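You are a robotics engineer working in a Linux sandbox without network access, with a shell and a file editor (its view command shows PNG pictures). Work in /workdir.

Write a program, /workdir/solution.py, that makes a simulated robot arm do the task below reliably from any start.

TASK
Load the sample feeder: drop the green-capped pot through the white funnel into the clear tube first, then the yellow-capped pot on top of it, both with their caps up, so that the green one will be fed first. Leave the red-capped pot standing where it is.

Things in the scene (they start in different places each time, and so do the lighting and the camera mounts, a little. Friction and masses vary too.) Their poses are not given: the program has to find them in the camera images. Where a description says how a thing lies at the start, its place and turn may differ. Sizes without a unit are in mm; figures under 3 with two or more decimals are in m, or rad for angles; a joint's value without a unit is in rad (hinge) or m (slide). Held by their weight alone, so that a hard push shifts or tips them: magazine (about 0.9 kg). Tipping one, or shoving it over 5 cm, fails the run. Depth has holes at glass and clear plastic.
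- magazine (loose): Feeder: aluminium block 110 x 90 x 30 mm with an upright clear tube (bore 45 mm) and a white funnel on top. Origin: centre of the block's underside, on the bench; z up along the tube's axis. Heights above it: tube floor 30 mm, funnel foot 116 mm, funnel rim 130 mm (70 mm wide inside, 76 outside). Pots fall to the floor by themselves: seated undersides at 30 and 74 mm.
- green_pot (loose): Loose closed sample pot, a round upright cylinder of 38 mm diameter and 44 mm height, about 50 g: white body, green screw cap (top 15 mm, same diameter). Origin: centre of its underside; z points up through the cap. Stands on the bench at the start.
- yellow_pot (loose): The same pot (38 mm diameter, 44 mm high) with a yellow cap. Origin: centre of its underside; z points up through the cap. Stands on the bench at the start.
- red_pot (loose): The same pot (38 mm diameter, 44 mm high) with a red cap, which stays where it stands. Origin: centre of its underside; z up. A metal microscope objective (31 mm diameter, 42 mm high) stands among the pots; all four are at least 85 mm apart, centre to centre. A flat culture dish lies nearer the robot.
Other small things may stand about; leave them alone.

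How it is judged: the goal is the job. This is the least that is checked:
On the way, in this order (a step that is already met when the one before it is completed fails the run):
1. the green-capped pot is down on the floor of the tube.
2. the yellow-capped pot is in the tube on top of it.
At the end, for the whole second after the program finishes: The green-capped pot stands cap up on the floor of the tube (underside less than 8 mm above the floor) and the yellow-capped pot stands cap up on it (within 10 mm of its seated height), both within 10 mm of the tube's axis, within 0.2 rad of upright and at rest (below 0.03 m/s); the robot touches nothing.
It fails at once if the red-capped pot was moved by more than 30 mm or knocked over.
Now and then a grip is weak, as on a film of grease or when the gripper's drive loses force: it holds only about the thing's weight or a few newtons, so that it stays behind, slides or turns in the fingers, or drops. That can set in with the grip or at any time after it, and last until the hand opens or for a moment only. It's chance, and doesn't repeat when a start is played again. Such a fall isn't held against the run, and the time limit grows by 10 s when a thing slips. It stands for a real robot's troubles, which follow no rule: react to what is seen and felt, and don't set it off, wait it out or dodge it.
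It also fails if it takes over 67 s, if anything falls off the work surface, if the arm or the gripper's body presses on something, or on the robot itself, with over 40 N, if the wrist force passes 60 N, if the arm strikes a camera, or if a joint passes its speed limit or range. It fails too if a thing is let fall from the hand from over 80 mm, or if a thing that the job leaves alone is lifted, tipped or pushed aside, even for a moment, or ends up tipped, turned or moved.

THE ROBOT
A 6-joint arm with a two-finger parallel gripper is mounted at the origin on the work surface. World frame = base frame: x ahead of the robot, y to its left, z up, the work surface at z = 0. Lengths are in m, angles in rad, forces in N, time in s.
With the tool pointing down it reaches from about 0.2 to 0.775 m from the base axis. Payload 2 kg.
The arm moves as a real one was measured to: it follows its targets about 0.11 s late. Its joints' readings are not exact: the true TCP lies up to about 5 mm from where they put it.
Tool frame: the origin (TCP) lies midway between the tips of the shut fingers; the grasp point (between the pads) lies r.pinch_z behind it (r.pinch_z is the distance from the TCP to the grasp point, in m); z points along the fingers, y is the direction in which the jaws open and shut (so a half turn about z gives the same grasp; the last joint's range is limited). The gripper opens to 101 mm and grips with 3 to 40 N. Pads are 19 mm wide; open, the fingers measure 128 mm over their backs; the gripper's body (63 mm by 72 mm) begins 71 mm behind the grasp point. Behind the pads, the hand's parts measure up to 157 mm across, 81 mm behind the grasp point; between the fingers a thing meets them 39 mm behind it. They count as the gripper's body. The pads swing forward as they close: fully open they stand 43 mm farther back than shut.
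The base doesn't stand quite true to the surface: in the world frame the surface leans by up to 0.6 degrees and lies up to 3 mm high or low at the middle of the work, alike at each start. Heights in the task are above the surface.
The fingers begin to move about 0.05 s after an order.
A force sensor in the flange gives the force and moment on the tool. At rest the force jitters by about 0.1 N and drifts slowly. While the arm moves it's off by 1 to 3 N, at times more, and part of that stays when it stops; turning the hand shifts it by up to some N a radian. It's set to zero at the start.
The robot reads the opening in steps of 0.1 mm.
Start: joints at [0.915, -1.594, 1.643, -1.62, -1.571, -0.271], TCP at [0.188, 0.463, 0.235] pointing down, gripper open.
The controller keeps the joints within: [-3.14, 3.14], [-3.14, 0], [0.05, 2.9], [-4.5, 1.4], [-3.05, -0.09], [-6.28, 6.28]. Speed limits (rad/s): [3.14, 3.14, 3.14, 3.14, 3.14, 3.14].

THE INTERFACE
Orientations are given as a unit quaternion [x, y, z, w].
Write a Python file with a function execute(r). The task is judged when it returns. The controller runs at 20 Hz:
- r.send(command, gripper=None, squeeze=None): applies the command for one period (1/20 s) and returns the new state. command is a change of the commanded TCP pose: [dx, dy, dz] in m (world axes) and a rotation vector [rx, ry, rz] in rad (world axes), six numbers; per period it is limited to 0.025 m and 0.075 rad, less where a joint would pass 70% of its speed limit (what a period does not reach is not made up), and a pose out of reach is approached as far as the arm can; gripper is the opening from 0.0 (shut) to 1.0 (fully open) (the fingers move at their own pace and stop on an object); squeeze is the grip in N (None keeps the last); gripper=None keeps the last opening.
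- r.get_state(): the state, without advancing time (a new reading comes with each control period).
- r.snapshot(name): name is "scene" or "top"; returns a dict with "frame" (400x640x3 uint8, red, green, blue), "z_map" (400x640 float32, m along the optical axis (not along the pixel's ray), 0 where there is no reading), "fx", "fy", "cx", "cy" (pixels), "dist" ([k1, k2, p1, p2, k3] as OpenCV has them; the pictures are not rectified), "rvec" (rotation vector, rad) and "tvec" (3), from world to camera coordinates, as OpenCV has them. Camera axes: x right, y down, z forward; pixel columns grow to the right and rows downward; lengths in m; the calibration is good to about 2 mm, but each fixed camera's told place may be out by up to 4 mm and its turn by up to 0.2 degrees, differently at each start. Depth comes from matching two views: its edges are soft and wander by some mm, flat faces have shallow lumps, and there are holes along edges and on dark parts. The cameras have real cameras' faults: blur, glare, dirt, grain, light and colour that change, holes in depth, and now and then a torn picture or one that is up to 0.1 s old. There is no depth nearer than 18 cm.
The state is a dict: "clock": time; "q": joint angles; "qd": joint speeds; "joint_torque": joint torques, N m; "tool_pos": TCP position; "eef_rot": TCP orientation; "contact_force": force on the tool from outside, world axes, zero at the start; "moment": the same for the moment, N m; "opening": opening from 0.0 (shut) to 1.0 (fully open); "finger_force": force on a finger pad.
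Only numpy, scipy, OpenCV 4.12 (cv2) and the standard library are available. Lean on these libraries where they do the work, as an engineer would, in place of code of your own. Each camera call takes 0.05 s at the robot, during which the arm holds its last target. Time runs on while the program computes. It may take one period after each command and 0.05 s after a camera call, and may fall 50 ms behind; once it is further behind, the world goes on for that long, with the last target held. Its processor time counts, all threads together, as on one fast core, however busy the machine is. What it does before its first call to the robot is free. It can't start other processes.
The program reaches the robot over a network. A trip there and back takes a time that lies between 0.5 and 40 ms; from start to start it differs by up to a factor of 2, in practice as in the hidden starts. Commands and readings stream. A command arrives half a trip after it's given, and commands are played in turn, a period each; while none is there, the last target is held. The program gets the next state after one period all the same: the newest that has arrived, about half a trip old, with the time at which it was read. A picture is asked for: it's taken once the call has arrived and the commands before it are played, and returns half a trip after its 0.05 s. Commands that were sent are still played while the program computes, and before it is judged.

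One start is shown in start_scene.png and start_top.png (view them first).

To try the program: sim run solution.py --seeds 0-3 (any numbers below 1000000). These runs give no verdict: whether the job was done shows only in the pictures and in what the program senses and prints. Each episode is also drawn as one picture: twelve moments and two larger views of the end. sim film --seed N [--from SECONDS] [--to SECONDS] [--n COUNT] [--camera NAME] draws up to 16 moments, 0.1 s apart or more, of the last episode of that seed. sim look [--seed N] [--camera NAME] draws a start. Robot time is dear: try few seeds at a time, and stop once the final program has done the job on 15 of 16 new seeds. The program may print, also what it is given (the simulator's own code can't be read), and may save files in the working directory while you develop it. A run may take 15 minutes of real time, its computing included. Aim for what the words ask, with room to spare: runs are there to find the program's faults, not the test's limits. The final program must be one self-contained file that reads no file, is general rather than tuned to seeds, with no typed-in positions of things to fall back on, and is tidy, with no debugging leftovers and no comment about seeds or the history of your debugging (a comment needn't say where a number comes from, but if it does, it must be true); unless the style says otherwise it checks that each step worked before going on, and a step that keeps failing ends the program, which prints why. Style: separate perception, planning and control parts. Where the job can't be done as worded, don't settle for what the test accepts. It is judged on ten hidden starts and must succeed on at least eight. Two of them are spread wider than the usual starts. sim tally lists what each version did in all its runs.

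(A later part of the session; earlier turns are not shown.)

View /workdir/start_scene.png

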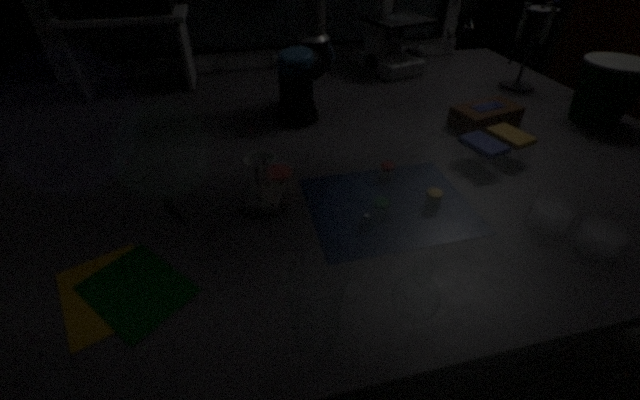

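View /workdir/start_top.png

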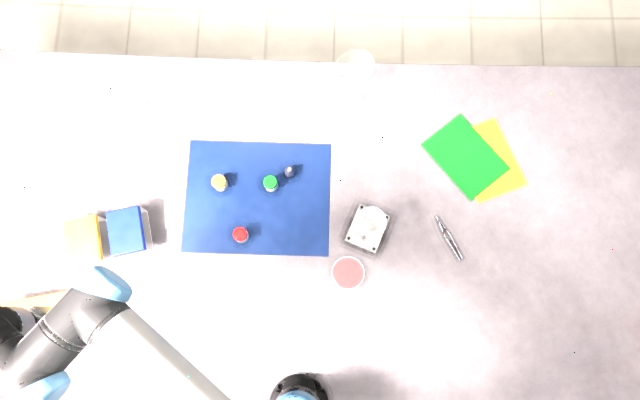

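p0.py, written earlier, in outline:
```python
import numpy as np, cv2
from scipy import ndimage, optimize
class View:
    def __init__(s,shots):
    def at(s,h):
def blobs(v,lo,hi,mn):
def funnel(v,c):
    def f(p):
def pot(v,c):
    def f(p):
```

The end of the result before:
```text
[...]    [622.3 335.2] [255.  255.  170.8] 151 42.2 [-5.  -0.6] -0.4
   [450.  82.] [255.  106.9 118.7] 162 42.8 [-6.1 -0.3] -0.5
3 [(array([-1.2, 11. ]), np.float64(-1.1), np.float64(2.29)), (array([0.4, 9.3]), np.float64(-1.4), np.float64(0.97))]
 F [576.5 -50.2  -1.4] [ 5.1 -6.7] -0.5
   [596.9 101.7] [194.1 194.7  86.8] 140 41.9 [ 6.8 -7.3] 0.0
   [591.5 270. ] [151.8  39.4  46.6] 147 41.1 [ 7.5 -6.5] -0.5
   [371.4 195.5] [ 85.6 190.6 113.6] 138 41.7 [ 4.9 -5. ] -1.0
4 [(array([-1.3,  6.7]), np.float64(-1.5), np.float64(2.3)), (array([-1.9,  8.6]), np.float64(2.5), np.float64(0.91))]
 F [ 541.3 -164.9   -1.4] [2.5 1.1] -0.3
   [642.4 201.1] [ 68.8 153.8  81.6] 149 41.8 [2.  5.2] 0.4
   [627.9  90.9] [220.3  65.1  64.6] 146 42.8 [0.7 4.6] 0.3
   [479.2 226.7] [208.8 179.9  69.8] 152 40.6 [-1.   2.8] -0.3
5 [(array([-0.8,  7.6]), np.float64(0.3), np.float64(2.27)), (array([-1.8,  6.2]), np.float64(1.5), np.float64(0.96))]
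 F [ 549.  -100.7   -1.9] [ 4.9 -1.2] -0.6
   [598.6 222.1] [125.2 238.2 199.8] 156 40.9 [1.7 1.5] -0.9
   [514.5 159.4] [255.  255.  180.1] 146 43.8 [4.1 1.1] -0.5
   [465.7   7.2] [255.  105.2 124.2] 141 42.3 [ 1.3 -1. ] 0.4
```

```bash
cd /workdir; (sed '/^if __name__/,$d' p0.py; cat <<'E'
import pickle,os
from scipy.spatial.transform import Rotation as Ro
np.set_printoptions(precision=4,suppress=True)
def down(yaw): return Ro.from_euler('z',yaw)*Ro.from_euler('x',np.pi)
def execute(r):
    rec={}; log=[]
    def snap(tag,n=4):
        rec[tag]={c:[r.snapshot(c) for _ in range(n)] for c in('top','scene')}; rec[tag]['state']=r.get_state(); print(tag,r.get_state()['clock'],r.get_state()['tool_pos'],cmd[0],r.get_state()['opening'],r.get_state()['finger_force'],r.get_state()['contact_force'])
    st=r.get_state(); cmd=[st['tool_pos'].copy(),Ro.from_quat(st['eef_rot'])]
    def step(p,R,**k):
        s=r.send(np.r_[p-cmd[0],(R*cmd[1].inv()).as_rotvec()],**k); cmd[:]=[np.array(p),R]; log.append((np.array(p),s)); return s
    def hold(n,**k):
        for _ in range(n): step(*cmd,**k)
    def move(p,R=None,v=.3,**k):
        p0,R0=cmd; R=R0 if R is None else R; w=(R*R0.inv()).as_rotvec(); n=int(max(np.linalg.norm(p-p0)/v,np.linalg.norm(w)/1.2,.3)*1.57*20)+1
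        for i in range(1,n+1):
            a=.5-.5*np.cos(np.pi*i/n); step(p0+a*(p-p0),Ro.from_rotvec(w*a)*R0,**k)
        hold(6)
    snap('start'); t=View(rec['start']['top']); s=View(rec['start']['scene']); F,pots=find(t)
    F=(funnel(t,F)[:2]+funnel(s,F)[:2])/2
    g=max(pots,key=lambda p:p[1][1]-p[1][0])[0]; g=(g+pot(s,g)[:2])/2; pl=(t.pl+s.pl)/2; zg=pl@np.r_[g,1]; zf=pl@np.r_[F,1]
    print(g,zg,F,zf,r.get_state()['clock'])
    move(np.r_[g,.2],down(0),gripper=0.); move(np.r_[g,zg+.09]); snap('shut')
    move(np.r_[g,zg+.056]); f0=np.mean([l[1]['contact_force'] for l in log[-3:]],0)
    for i in range(60):
        s=step(cmd[0]-[0,0,.0005],cmd[1]); print(i,cmd[0][2]-zg,s['tool_pos'][2]-zg,s['contact_force']-f0)
        if (s['contact_force']-f0)[2]>2.5: break
    zt=s['tool_pos'][2]
    for i in range(5):
        s=step(cmd[0]+[0,0,.001],cmd[1]); print(i,cmd[0][2]-zg,s['tool_pos'][2]-zg,s['contact_force']-f0)
    move(np.r_[g,zg+.09]); hold(14,gripper=.38); snap('o38'); hold(14,gripper=.7); snap('o70')
    move(np.r_[g,zt-.018]); snap('around')
    for i in range(20):
        s=step(*cmd,gripper=0.,squeeze=15); print(s['opening'],s['finger_force'],s['contact_force'])
    snap('grip'); zq=cmd[0][2]-zg
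    move(np.r_[g,zg+zq+.16]); move(np.r_[F,zf+zq+.16]); snap('over'); move(np.r_[F,zf+zq+.138]); snap('over2')
    move(cmd[0].copy(),down(np.pi/2)); snap('over3')
    pickle.dump((rec,log,g,zg,F,zf),open('data/e%02d.pkl'%len(os.listdir('data')),'wb'))
E
) > ex.py; sim run ex.py --seeds 0; ls data pics
```

```text
seed 0: stopped at 23.42 s: the program stopped with an error, or used up its computing time (23.42 s, 0.15 s of it while the program computed)
  peaks (forces smoothed over 0.04 s; joint_speed as a share of its limit): {'wrist_N': 8.99, 'joint_speed': 0.37}
  printed:
    Traceback (most recent call last):
      File "/workdir/ex.py", line 82, in execute
        pickle.dump((rec,log,g,zg,F,zf),open('data/e%02d.pkl'%len(os.listdir('data')),'wb'))
        ~~~~~~~~~~~^^^^^^^^^^^^^^^^^^^^^^^^^^^^^^^^^^^^^^^^^^^^^^^^^^^^^^^^^^^^^^^^^^^^^^^^^
    OSError: [Errno 27] File too large
    start 0.6 [0.1877 0.4634 0.235 ] [0.1877 0.4634 0.235 ] 1.0 0.0 [-0.0158 -0.2137  0.0559]
    [0.6757 0.0729] 0.0022503394605079504 [ 0.5364 -0.2214] -0.00013346761008560006 0.75
    shut 5.8583 [0.6757 0.0729 0.0923] [0.6757 0.0729 0.0923] -0.0 0.0 [ 6.4438 -7.1459  0.4009]
    0 0.0555 0.05600004713124165 [-0.168   0.1946 -0.0013]
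    1 0.055 0.05594870939903382 [-0.203   0.1545  0.4345]
    2 0.0545 0.05565986297921554 [-0.2004 -0.1503 -0.0575]
    3 0.054 0.05525192675123638 [-0.2947  0.3019 -0.0363]
    4 0.0535 0.05477713369326551 [-0.4532  0.6989  0.4378]
    5 0.053 0.05425620196792348 [-0.4492  0.1056  0.2226]
    6 0.0525 0.05376970173755385 [-0.2513 -0.1016 -0.0557]
    7 0.052 0.053261797187171736 [-0.3076  0.0262 -0.0958]
    8 0.0515 0.052763886413802356 [-0.5036  0.5823  0.0102]
    9 0.051 0.05224746224166026 [0.0821 0.6241 0.7886]
    10 0.050499999999999996 0.05175656810048152 [ 0.0603  0.6319 -0.0518]
    11 0.049999999999999996 0.05126383060476247 [ 0.3816  0.5281 -0.5198]
    12 0.049499999999999995 0.05075766084369384 [ 0.8083 -0.1239 -0.4694]
    13 0.048999999999999995 0.050246759191299444 [ 0.5298 -0.2744 -0.3074]
    14 0.048499999999999995 0.04974761654287966 [ 0.2901 -0.2005 -0.1561]
    15 0.047999999999999994 0.04926162023043938 [ 0.5479 -0.2935 -0.4555]
    16 0.047499999999999994 0.048769448135204715 [ 0.7983  0.2979 -0.412 ]
    17 0.04699999999999999 0.04826140013062151 [ 1.1471  0.3256 -0.1365]
    18 0.04649999999999999 0.047754726033288335 [ 0.9881  0.356  -0.4409]
    19 0.04599999999999999 0.04724884574469001 [ 1.0621  0.437  -0.3707]
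    20 0.04549999999999999 0.04676580101146536 [ 0.8337  0.6778 -0.4904]
    21 0.04499999999999999 0.046261278880038746 [ 1.0421  0.7765 -0.3574]
    22 0.04449999999999999 0.045751404184388896 [ 1.2099  0.5417 -0.6275]
    23 0.04399999999999999 0.04524837390962436 [1.2542 0.175  0.2681]
    24 0.04349999999999999 0.04477623946713975 [1.0336 0.6028 0.1133]
    25 0.04299999999999999 0.04425065243274811 [ 0.4379  0.0367 -0.1872]
    26 0.04249999999999999 0.04374924192112691 [ 0.4015 -0.0982  0.0857]
    27 0.04199999999999999 0.04325411047523665 [ 1.0374  0.3821 -0.1833]
    28 0.04149999999999999 0.04275837116073431 [1.0223 0.3586 0.0917]
    29 0.04099999999999999 0.04227265394591041 [ 0.6115  0.1467 -0.0316]
    30 0.04049999999999999 0.0417906464750166 [0.0767 0.167  0.6075]
    31 0.03999999999999999 0.04125903683571051 [ 0.5999 -0.2549  0.3427]
    32 0.039499999999999987 0.04076685966003094 [-0.2354 -0.2344  0.6763]
    33 0.038999999999999986 0.04026928753751317 [ 0.0429 -0.9825  0.5655]
    34 0.038499999999999986 0.03977364229421084 [-0.309  -0.271   0.5129]
    35 0.037999999999999985 0.03924800994185737 [ 0.0708 -0.0719  0.4957]
    36 0.037499999999999985 0.03879547195842048 [-1.5421  0.7043  7.3728]
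    0 0.038499999999999986 0.03872983621889115 [-2.0487  0.2809  9.9029]
    1 0.039499999999999987 0.038773991704338935 [-1.7708 -0.1529  7.7807]
    2 0.04049999999999999 0.038943539971533735 [ 0.5342 -0.4211  0.5058]
    3 0.04149999999999999 0.03931846426795943 [ 0.2297 -0.3693  0.0043]
    4 0.04249999999999999 0.04005683718340758 [ 1.2258  0.3309 -0.5551]
    o38 10.8667 [0.6757 0.0729 0.0923] [0.6757 0.0729 0.0923] 0.3797619047619048 0.0 [ 6.8703 -7.2164 -1.0505]
    o70 12.175 [0.6757 0.073  0.0923] [0.6757 0.0729 0.0923] 0.7 0.0 [ 6.7341 -7.4709 -1.1435]
    around 13.5833 [0.6757 0.073  0.023 ] [0.6757 0.0729 0.023 ] 0.7 0.0 [ 7.2616 -7.1003  0.4098]
    0.7 0.0 [ 7.2877 -7.2049  0.4213]
    0.6797619047619047 0.0 [ 7.5163 -7.0466  0.1326]
    0.6190476190476191 0.0 [ 7.5729 -7.1437  0.1758]
    0.555952380952381 0.0 [ 7.4318 -6.9832  0.1034]
    0.4928571428571429 0.0 [ 7.2015 -7.2296  0.032 ]
    0.4297619047619048 0.0 [ 7.5635 -7.2422 -0.1257]
    0.3702380952380952 12.192454487085342 [ 4.3198 -9.0398 13.636 ]
    0.3678571428571429 14.445809572935104 [ 6.504  -7.0161  2.1408]
    0.3678571428571429 14.450457841157913 [ 6.4007 -6.8157  2.2475]
    0.3678571428571429 14.450240135192871 [ 6.4341 -6.9827  2.195 ]
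    0.3678571428571429 14.450612515211105 [ 6.6059 -6.9276  2.0519]
    0.3678571428571429 14.450408667325974 [ 6.5923 -6.9983  2.1681]
    0.3678571428571429 14.450458288192749 [ 6.4795 -7.0686  2.3116]
    0.3678571428571429 14.449882507324219 [ 6.3238 -6.8796  2.0777]
    0.3678571428571429 14.450282603502274 [ 6.5142 -6.9118  2.1116]
    0.3678571428571429 14.450170397758484 [ 6.3866 -7.0004  1.9087]
    0.3678571428571429 14.449986219406128 [ 6.5457 -7.2871  1.8006]
    0.3678571428571429 14.450252652168274 [ 6.4143 -6.927   2.0903]
    0.3678571428571429 14.450304061174393 [ 6.7283 -6.9775  2.3064]
    0.3678571428571429 14.450022429227829 [ 6.5674 -6.7417  1.9483]
    grip 15.1917 [0.6758 0.0729 0.0232] [0.6757 0.0729 0.023 ] 0.3678571428571429 14.450383186340332 [ 6.5012 -6.7703  2.1317]
    over 19.0 [ 0.5363 -0.2214  0.1806] [ 0.5364 -0.2214  0.1807] 0.3678571428571429 14.26582083106041 [ 6.6301 -7.5781 -1.3545]
    over2 20.4083 [ 0.5363 -0.2214  0.1586] [ 0.5364 -0.2214  0.1587] 0.3678571428571429 14.264930337667465 [ 6.954  -5.8959  0.1859]
    over3 23.4167 [ 0.5363 -0.2214  0.1586] [ 0.5364 -0.2214  0.1587] 0.3678571428571429 14.267170876264572 [-3.7343  0.1099 -1.1829]
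seed 0 drawn, picture: /workdir/pics/film_7_0.png
1 run
data:
e06.pkl
g00.pkl
g01.pkl
g02.pkl
g03.pkl
g04.pkl
g05.pkl

pics:
film_7_0.png
```

```bash
cd /workdir; ls -la data; df -h . | tail -1
```

View /workdir/pics/film_7_0.png

```text
total 170592
drwxr-xr-x 2 agent agent     4096 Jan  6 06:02 .
drwxr-xr-x 4 agent agent     4096 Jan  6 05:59 ..
-rw-r--r-- 1 agent agent 67108864 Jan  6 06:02 e06.pkl
-rw-r--r-- 1 agent agent 17924170 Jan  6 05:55 g00.pkl
-rw-r--r-- 1 agent agent 17924170 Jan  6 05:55 g01.pkl
-rw-r--r-- 1 agent agent 17924170 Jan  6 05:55 g02.pkl
-rw-r--r-- 1 agent agent 17924170 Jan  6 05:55 g03.pkl
-rw-r--r-- 1 agent agent 17924170 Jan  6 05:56 g04.pkl
-rw-r--r-- 1 agent agent 17924170 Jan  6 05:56 g05.pkl
/dev/vda        252G  1.8G   80G   3% /
```

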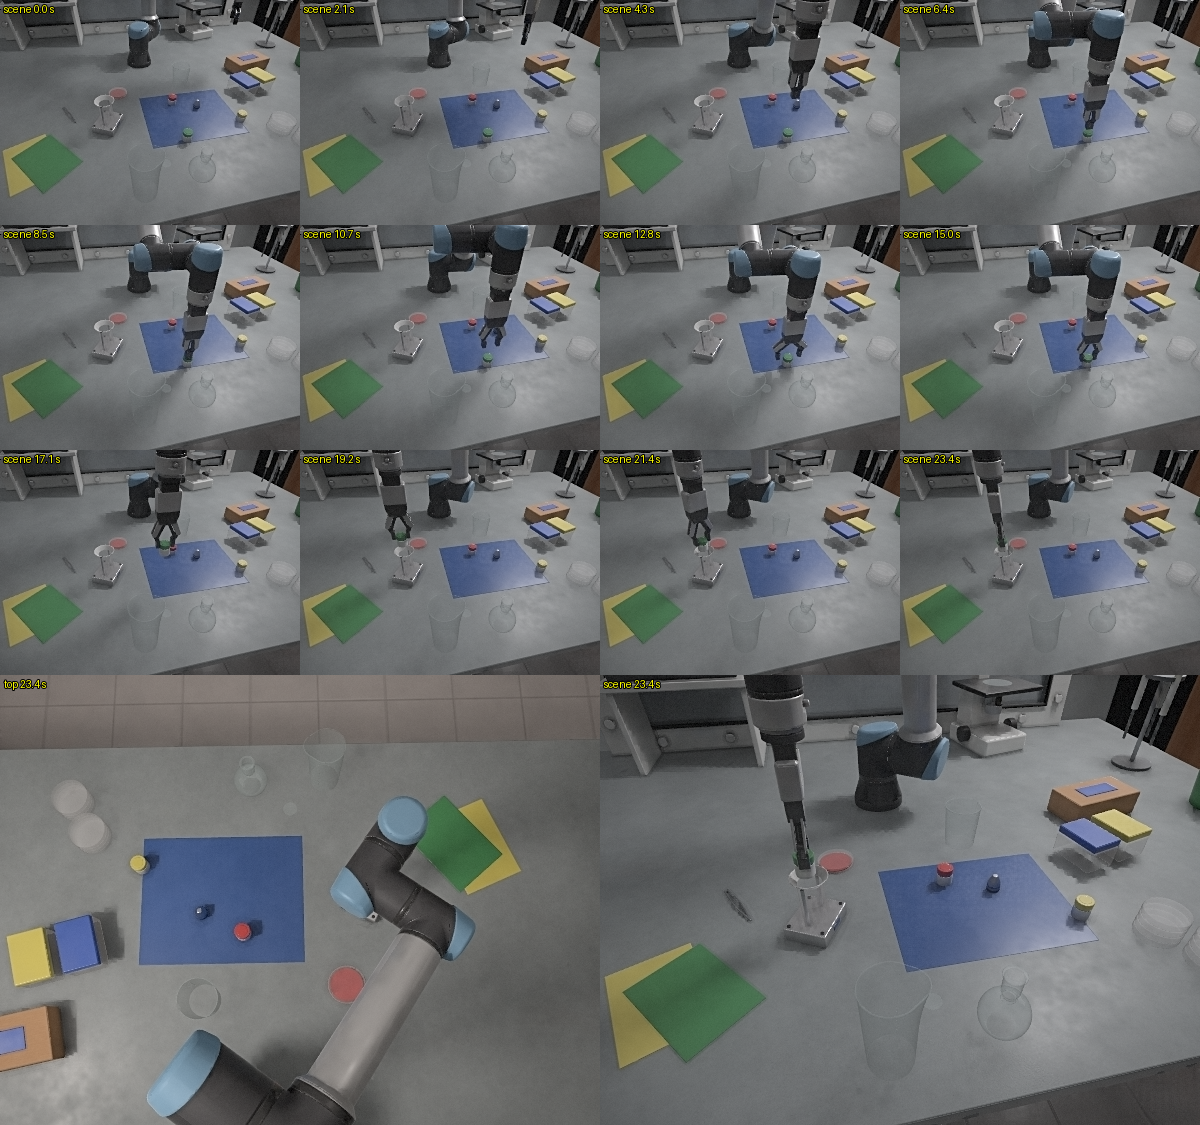

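```bash
cd /workdir; rm data/e06.pkl; python3 - <<'E'
s=open('ex.py').read()
s=s.replace("for c in('top','scene')}","for c in(('top','scene') if tag in('start','end') else ('scene',))}")
s=s.replace("; print(i,cmd[0][2]-zg,s['tool_pos'][2]-zg,s['contact_force']-f0)","").replace("; print(s['opening'],s['finger_force'],s['contact_force'])","").replace("zt=s['tool_pos'][2]","zt=s['tool_pos'][2]; print('touch',zt-zg)")
s=s[:s.index("    move(cmd[0].copy(),down(np.pi/2))")]+'''
    v=View(rec['over']['scene']); s=View(rec['start']['scene']); Fs=funnel(s,F)
    v.h=v.h-.16; b=pot(v,F); print('held',b,Fs)
    tgt=F+Fs[:2]-b[:2]; move(np.r_[tgt,cmd[0][2]]); snap('over3'); f0=r.get_state()['contact_force']
    while cmd[0][2]>zf+zq+.102:
        s=step(cmd[0]-[0,0,.001],cmd[1]); print(cmd[0][2]-zf-zq,s['contact_force']-f0)
        if (s['contact_force']-f0)[2]>4: break
    hold(5); snap('in'); hold(12,gripper=.48); move(cmd[0]+[0,0,.08]); snap('out'); move(np.r_[.3,.35,.25]); snap('end')
    for k in rec: pickle.dump(rec[k],open('data/e%d_%s.pkl'%(F[0]*1e3,k),'wb'))
    pickle.dump((log,g,zg,F,zf),open('data/e%d_log.pkl'%(F[0]*1e3),'wb'))
'''
open('ex.py','w').write(s)
E
sim run ex.py --seeds 1-2; ls data pics; sim tally
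```

```text
seed 1: ran (26.88 s, 0.3 s of it while the program computed)
  peaks (forces smoothed over 0.04 s; joint_speed as a share of its limit): {'wrist_N': 19.31, 'joint_speed': 0.27}
  printed:
    start 0.6417 [0.1877 0.4634 0.235 ] [0.1877 0.4634 0.235 ] 1.0 0.0 [-0.026   0.1072  0.1037]
    [0.3738 0.1926] 0.000817075538175224 [ 0.5789 -0.0537] -0.0017878465877866187 0.7833
    shut 4.0667 [0.3738 0.1926 0.0908] [0.3738 0.1926 0.0908] -0.0 0.0 [-6.0775  0.7421 -0.4311]
    touch 0.0419897098996925
    o38 8.5 [0.3738 0.1926 0.0908] [0.3738 0.1926 0.0908] 0.3797619047619048 0.0 [-6.6042 -0.0865  0.2946]
    o70 9.525 [0.3738 0.1926 0.0908] [0.3738 0.1926 0.0908] 0.7 0.0 [-7.0836 -0.2272  0.2913]
    around 10.6583 [0.3738 0.1926 0.0248] [0.3738 0.1926 0.0248] 0.7 0.0 [-5.9262  0.0372  0.4129]
    grip 11.9917 [0.374  0.1927 0.025 ] [0.3738 0.1926 0.0248] 0.36904761904761907 13.345325142145157 [-5.756  -0.1425  3.1339]
    over 15.4667 [ 0.5788 -0.0537  0.1822] [ 0.5789 -0.0537  0.1822] 0.3678571428571429 14.10998672246933 [-6.7291 -0.4554 -0.4407]
    over2 16.6 [ 0.5788 -0.0537  0.1602] [ 0.5789 -0.0537  0.1602] 0.3678571428571429 14.10943016409874 [-6.7264 -0.4694  0.0718]
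    held [ 0.5809 -0.0545 -0.0001] [ 0.5813 -0.0568 -0.0006]
    over3 17.8333 [ 0.5792 -0.056   0.1601] [ 0.5793 -0.056   0.1602] 0.3678571428571429 14.109676033258438 [-6.7844  0.6556 -0.1942]
    0.13699999999999998 [ 0.2011 -0.1704  0.2467]
    0.13599999999999998 [-0.054   0.3798  0.3099]
    0.13499999999999998 [-0.5259 -0.1833 -0.1931]
    0.13399999999999998 [-0.0662  0.1447 -0.0582]
    0.13299999999999998 [ 0.277  -0.3682 -0.2129]
    0.13199999999999998 [ 0.5318 -0.6079  0.1516]
    0.13099999999999998 [ 0.6197 -0.9004  0.4967]
    0.12999999999999998 [ 0.1253 -1.3492  0.6106]
    0.12899999999999998 [ 0.72   -0.5985  0.6159]
    0.12799999999999997 [ 0.5564 -1.0861  0.1577]
    0.12699999999999997 [ 0.0709 -0.4967  0.6388]
    0.12599999999999997 [-0.208  -0.7077 -0.0301]
    0.12499999999999999 [-0.249  -0.6862  0.252 ]
    0.12399999999999999 [-0.1273 -0.5657  0.7416]
    0.12299999999999998 [ 0.3029 -0.5504 -0.517 ]
    0.12199999999999998 [ 0.7142 -0.4931 -0.0732]
    0.12099999999999998 [ 0.9088 -0.9455  0.188 ]
    0.11999999999999998 [ 0.4963 -1.672  -0.2839]
    0.11899999999999998 [-0.2621 -0.3455 -0.2798]
    0.11799999999999998 [ 0.2102 -0.6865  0.2789]
    0.11699999999999998 [ 0.5124 -1.3488  0.4067]
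    0.11599999999999998 [ 0.4561 -1.6427  0.6934]
    0.11499999999999998 [ 0.505  -1.0389  0.299 ]
    0.11399999999999998 [-0.07   -1.3588  0.0329]
    0.11299999999999998 [ 0.5282 -1.5065 -0.1842]
    0.11199999999999997 [ 0.1877 -1.404  -0.0184]
    0.11099999999999997 [-0.3173 -1.0066  0.335 ]
    0.10999999999999997 [ 0.9709 -1.324   0.1294]
    0.10899999999999997 [ 1.3589 -0.7762 -0.5296]
    0.10799999999999997 [ 0.7875 -0.8842 -0.0459]
    0.10699999999999997 [ 1.3868 -0.6893 -0.3971]
    0.10599999999999997 [ 0.5704 -0.8695 -0.2547]
    0.10499999999999997 [ 0.4623 -1.7649 -0.2129]
    0.10399999999999997 [ 0.51  -1.522 -0.535]
    0.10299999999999997 [ 0.3642 -1.255  -0.1696]
    0.10199999999999997 [-0.026  -0.661  -0.1455]
    in 20.2083 [ 0.5792 -0.056   0.1241] [ 0.5793 -0.056   0.1242] 0.3678571428571429 14.109533876180649 [-6.8003 -0.7088 -0.6974]
    out 21.9417 [ 0.5793 -0.056   0.2042] [ 0.5793 -0.056   0.2042] 0.4797619047619048 0.0 [-6.3655  0.1102  0.0934]
    end 25.5083 [0.3  0.35 0.25] [0.3  0.35 0.25] 0.4797619047619048 0.0 [-5.8219  0.3268  0.2668]
seed 2: ran (29.11 s, 0.29 s of it while the program computed)
  peaks (forces smoothed over 0.04 s; joint_speed as a share of its limit): {'wrist_N': 13.14, 'joint_speed': 0.23}
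  printed:
    start 0.6083 [0.1877 0.4634 0.235 ] [0.1877 0.4634 0.235 ] 1.0 0.0 [ 0.0007 -0.122  -0.1561]
    [0.4974 0.2763] 0.0029997063455677957 [ 0.6063 -0.2487] -0.0016780055017562617 0.775
    shut 4.2417 [0.4975 0.2763 0.093 ] [0.4974 0.2763 0.093 ] -0.0 0.0 [-2.3049 -1.4446  1.0415]
    touch 0.03995964042683797
    o38 8.8583 [0.4974 0.2763 0.093 ] [0.4974 0.2763 0.093 ] 0.3797619047619048 0.0 [-2.0057 -1.7783 -1.0763]
    o70 9.875 [0.4974 0.2763 0.093 ] [0.4974 0.2763 0.093 ] 0.7 0.0 [-2.1036 -2.0645 -1.3411]
    around 10.9833 [0.4974 0.2763 0.0249] [0.4974 0.2763 0.025 ] 0.7 0.0 [-1.9744 -1.7527  0.1089]
    grip 12.2917 [0.4975 0.2763 0.025 ] [0.4974 0.2763 0.025 ] 0.3761904761904762 1.1058654449880123 [-1.9162 -1.4519 -0.3019]
    over 16.9083 [ 0.6063 -0.2486  0.1803] [ 0.6063 -0.2487  0.1803] -0.0 0.0 [-1.6257 -0.9861 -0.246 ]
    over2 18.025 [ 0.6063 -0.2486  0.1583] [ 0.6063 -0.2487  0.1583] -0.0 0.0 [-1.7978 -1.6733 -0.0409]
    held [ 0.5975 -0.2495  0.0136] [ 0.6037 -0.2476 -0.0009]
    over3 19.2583 [ 0.6125 -0.2468  0.1583] [ 0.6125 -0.2468  0.1583] -0.0 0.0 [-2.389  -1.3683 -0.0315]
    0.137 [ 0.0381  0.2007 -0.0367]
    0.136 [ 0.0731  0.1053 -0.1579]
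    0.135 [-0.0493 -0.2424 -0.5589]
    0.134 [ 0.8907  0.2496 -0.5456]
    0.133 [ 0.3831 -0.1271 -0.3452]
    0.132 [-0.1526  0.1371 -0.421 ]
    0.131 [-0.479  -0.4383  0.4558]
    0.13 [ 0.3393 -0.0176  0.0999]
    0.129 [ 0.1476 -0.9834  0.3743]
    0.128 [ 0.8114 -0.6784  0.5565]
    0.127 [0.429  0.0608 0.1009]
    0.126 [-0.2072 -0.4763 -0.513 ]
    0.125 [ 0.1373  0.0593 -0.6406]
    0.124 [ 0.8254  0.7557 -0.5951]
    0.123 [ 0.2378 -0.6283 -0.4088]
    0.122 [-0.1128 -0.2632 -0.2311]
    0.121 [-0.2802 -0.2495 -0.3056]
    0.12 [-0.1917 -0.2433  0.0637]
    0.119 [-0.0127  0.211  -0.2733]
    0.118 [ 0.3126 -0.0618  0.0523]
    0.11699999999999999 [ 0.3391 -0.3429  0.3622]
    0.11599999999999999 [-0.0475 -0.6083 -0.263 ]
    0.11499999999999999 [ 0.3547 -0.483  -0.3265]
    0.11399999999999999 [0.3759 0.0769 0.5288]
    0.11299999999999999 [-0.0182 -0.268  -0.2405]
    0.11199999999999999 [ 0.7076 -0.0097  0.0088]
    0.11099999999999999 [0.498  0.3954 0.2115]
    0.10999999999999999 [0.6469 0.1753 0.3009]
    0.10899999999999999 [ 0.9781  0.1261 -0.1093]
    0.10799999999999998 [0.0898 0.2033 0.6198]
    0.10699999999999998 [-0.0632 -0.3313 -0.0236]
    0.10599999999999998 [ 0.01   -0.919  -0.2369]
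    0.10499999999999998 [-0.0315 -0.2053  0.7041]
    0.10399999999999998 [ 0.6463 -0.3066  0.3496]
    0.10299999999999998 [0.7913 0.6938 0.6534]
    0.10199999999999998 [0.5215 1.2601 0.0161]
    in 21.6167 [ 0.6125 -0.2468  0.1223] [ 0.6125 -0.2468  0.1223] -0.0 0.0 [-2.3751 -1.2454  0.2754]
    out 23.325 [ 0.6125 -0.2467  0.2023] [ 0.6125 -0.2468  0.2023] 0.4797619047619048 0.0 [-2.0489 -1.5186 -0.0061]
    end 27.8 [0.3  0.35 0.25] [0.3  0.35 0.25] 0.4797619047619048 0.0 [-2.097  -2.19   -0.3289]
seed 1 drawn, picture: /workdir/pics/film_9_1.png
seed 2 drawn, picture: /workdir/pics/film_9_2.png
2 run
data:
e578_around.pkl
e578_end.pkl
e578_grip.pkl
e578_in.pkl
e578_log.pkl
e578_o38.pkl
e578_o70.pkl
e578_out.pkl
e578_over.pkl
e578_over2.pkl
e578_over3.pkl
e578_shut.pkl
e578_start.pkl
e606_around.pkl
e606_end.pkl
e606_grip.pkl
e606_in.pkl
e606_log.pkl
e606_o38.pkl
e606_o70.pkl
e606_out.pkl
e606_over.pkl
e606_over2.pkl
e606_over3.pkl
e606_shut.pkl
e606_start.pkl
g00.pkl
g01.pkl
g02.pkl
g03.pkl
g04.pkl
g05.pkl

pics:
film_7_0.png
film_9_1.png
film_9_2.png
version 1, grab.py: 6 runs, on seeds 0-5; peak wrist force 0 N, highest fall 0 mm, largest shift of a thing to be left alone 0 mm
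version 2, ex.py: 1 runs, on seeds 0; peak wrist force 9 N, highest fall 0 mm, largest shift of a thing to be left alone 0 mm
version 3, ex.py: 2 runs, on seeds 1-2; peak wrist force 19 N, highest fall 56 mm, largest shift of a thing to be left alone 0 mm
The program as it stands hasn't run.
```

```bash
cd /workdir; cat > v3.py <<'E'
from p0 import *; import pickle
rows=[]
def crop(v,p,w=40):
    uv=cv2.projectPoints(np.array([p],float),v.a['rvec'],v.a['tvec'],v.K,v.a['dist'])[0].ravel().astype(int)
    sl=np.s_[uv[1]-w:uv[1]+w,uv[0]-w:uv[0]+w]; f=v.rgb[sl][...,::-1]; f=np.clip(f*255/np.percentile(f,99.5),0,255).astype('u1')
    h=cv2.applyColorMap(np.clip((v.P[sl][...,0]-p[0]+.05)/.1*255,0,255).astype('u1'),cv2.COLORMAP_TURBO); h[~v.ok[sl]]=0
    return cv2.resize(np.vstack([f,h]),None,fx=4,fy=4,interpolation=cv2.INTER_NEAREST)
for e,tags in (('e578',['shut','o38','o70','around','grip']),('e578',['over','over2','over3','in','out']),('e606',['shut','o38','o70','grip','over'])):
    row=[]
    for t in tags:
        d=pickle.load(open(f'data/{e}_{t}.pkl','rb')); p=d['state']['tool_pos']-([0,0,.1] if t=='out' else 0)
        row.append(crop(View(d['scene']),p))
    rows.append(np.hstack(row))
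cv2.imwrite('a.png',np.vstack(rows))
E
python3 v3.py
```

View /workdir/a.png

View /workdir/pics/film_9_2.png

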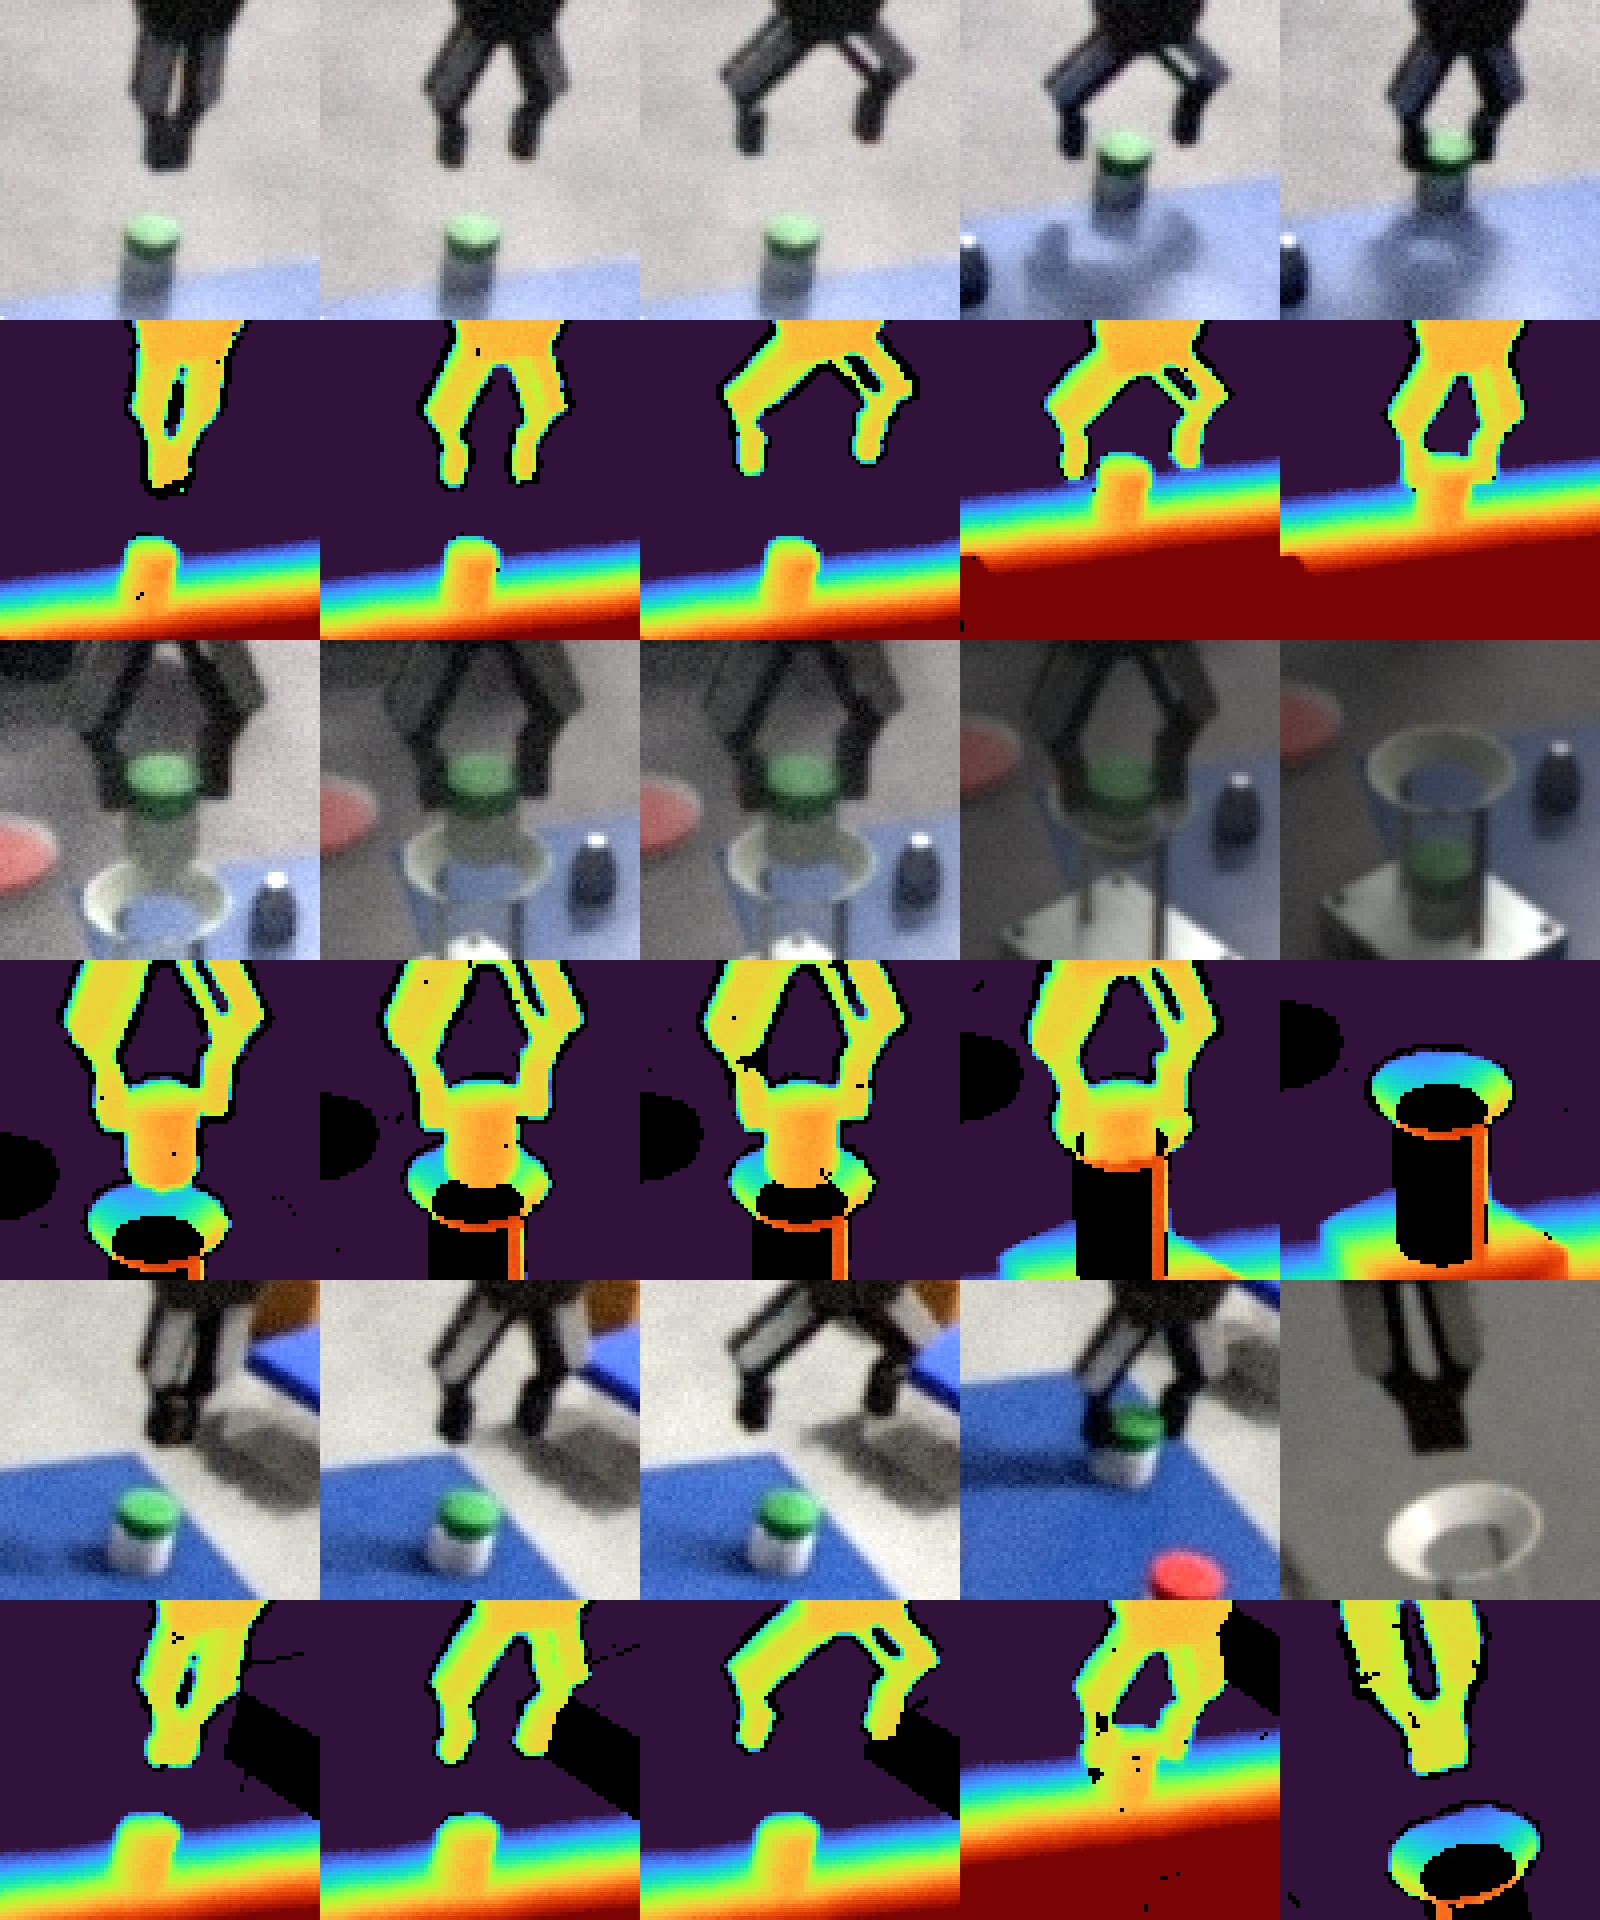

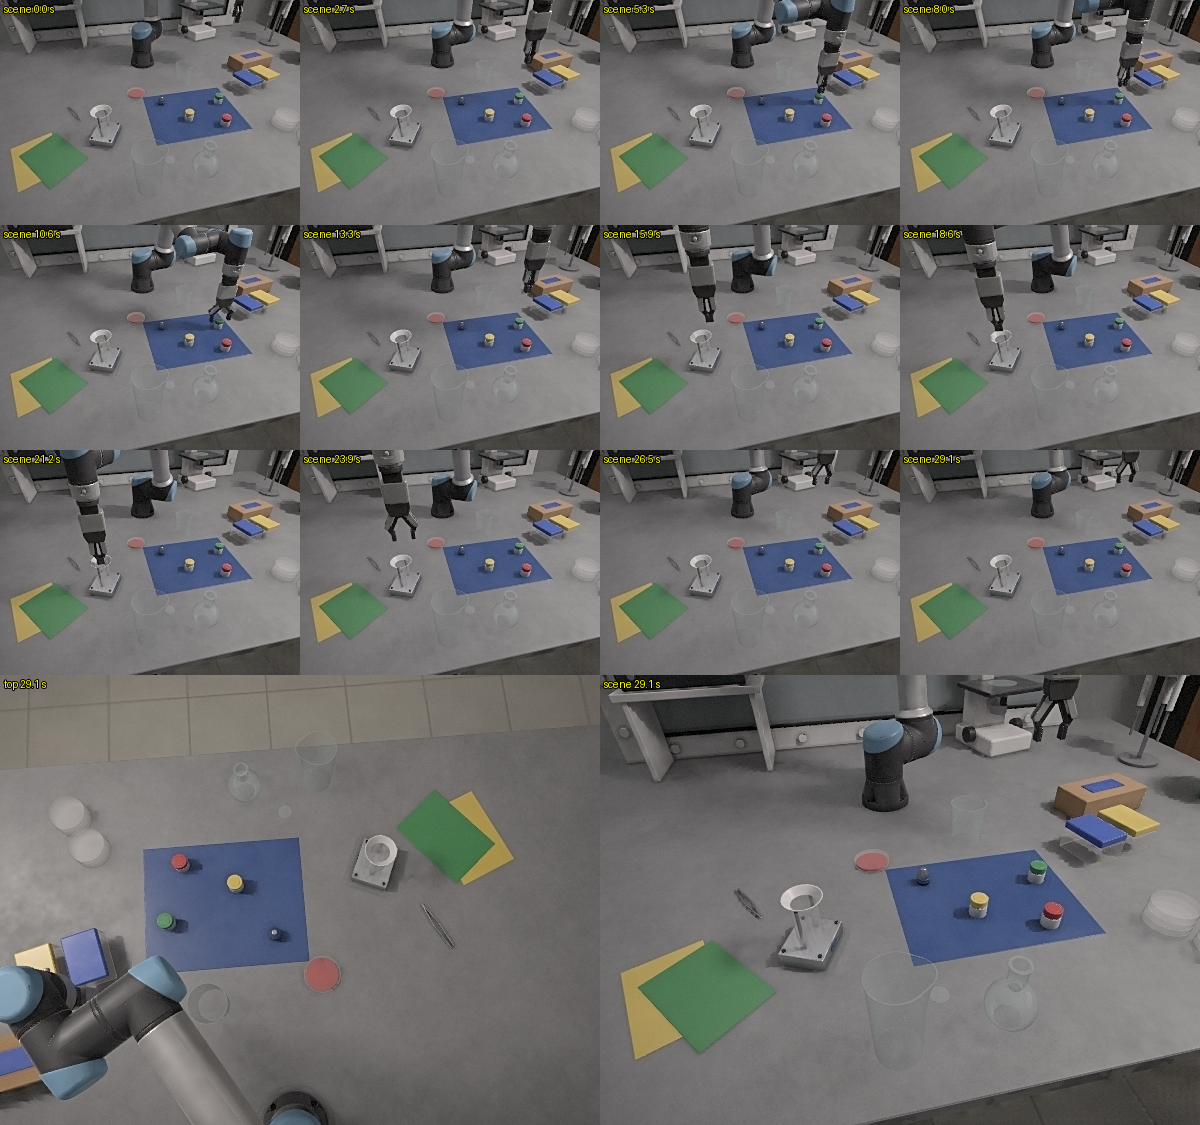

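```bash
cd /workdir; cat > v4.py <<'E'
from p0 import *; import pickle
from scipy.spatial.transform import Rotation as Ro
rows=[]
for e,tags in (('e578',['shut','o38','o70','over']),('e606',['shut','o38','o70','over'])):
    R=[[],[]]
    for t in tags:
        d=pickle.load(open(f'data/{e}_{t}.pkl','rb')); v=View(d['scene']); Q=(v.P[v.ok]-d['state']['tool_pos']); Q=Q[(abs(Q[:,0])<.04)&(abs(Q[:,1])<.075)&(Q[:,2]>-.04)&(Q[:,2]<.11)]*1e3
        for j,ax in enumerate((1,0)):
            im=np.full((450,450,3),255,'u1')
            for g in range(-70,120,10):
                cv2.line(im,(225+3*g,0),(225+3*g,450),(0,0,0) if g==0 else (215,)*3); cv2.line(im,(0,330-3*g),(450,330-3*g),(0,0,0) if g==0 else (215,)*3)
            for q in Q: cv2.circle(im,(int(225+3*q[ax]),int(330-3*q[2])),1,(200,0,0) if q[1]>0 else (0,0,200),-1)
            R[j].append(im)
    rows+=[np.hstack(x) for x in R]
cv2.imwrite('a.png',np.vstack(rows))
E
python3 v4.py
```

View /workdir/a.png

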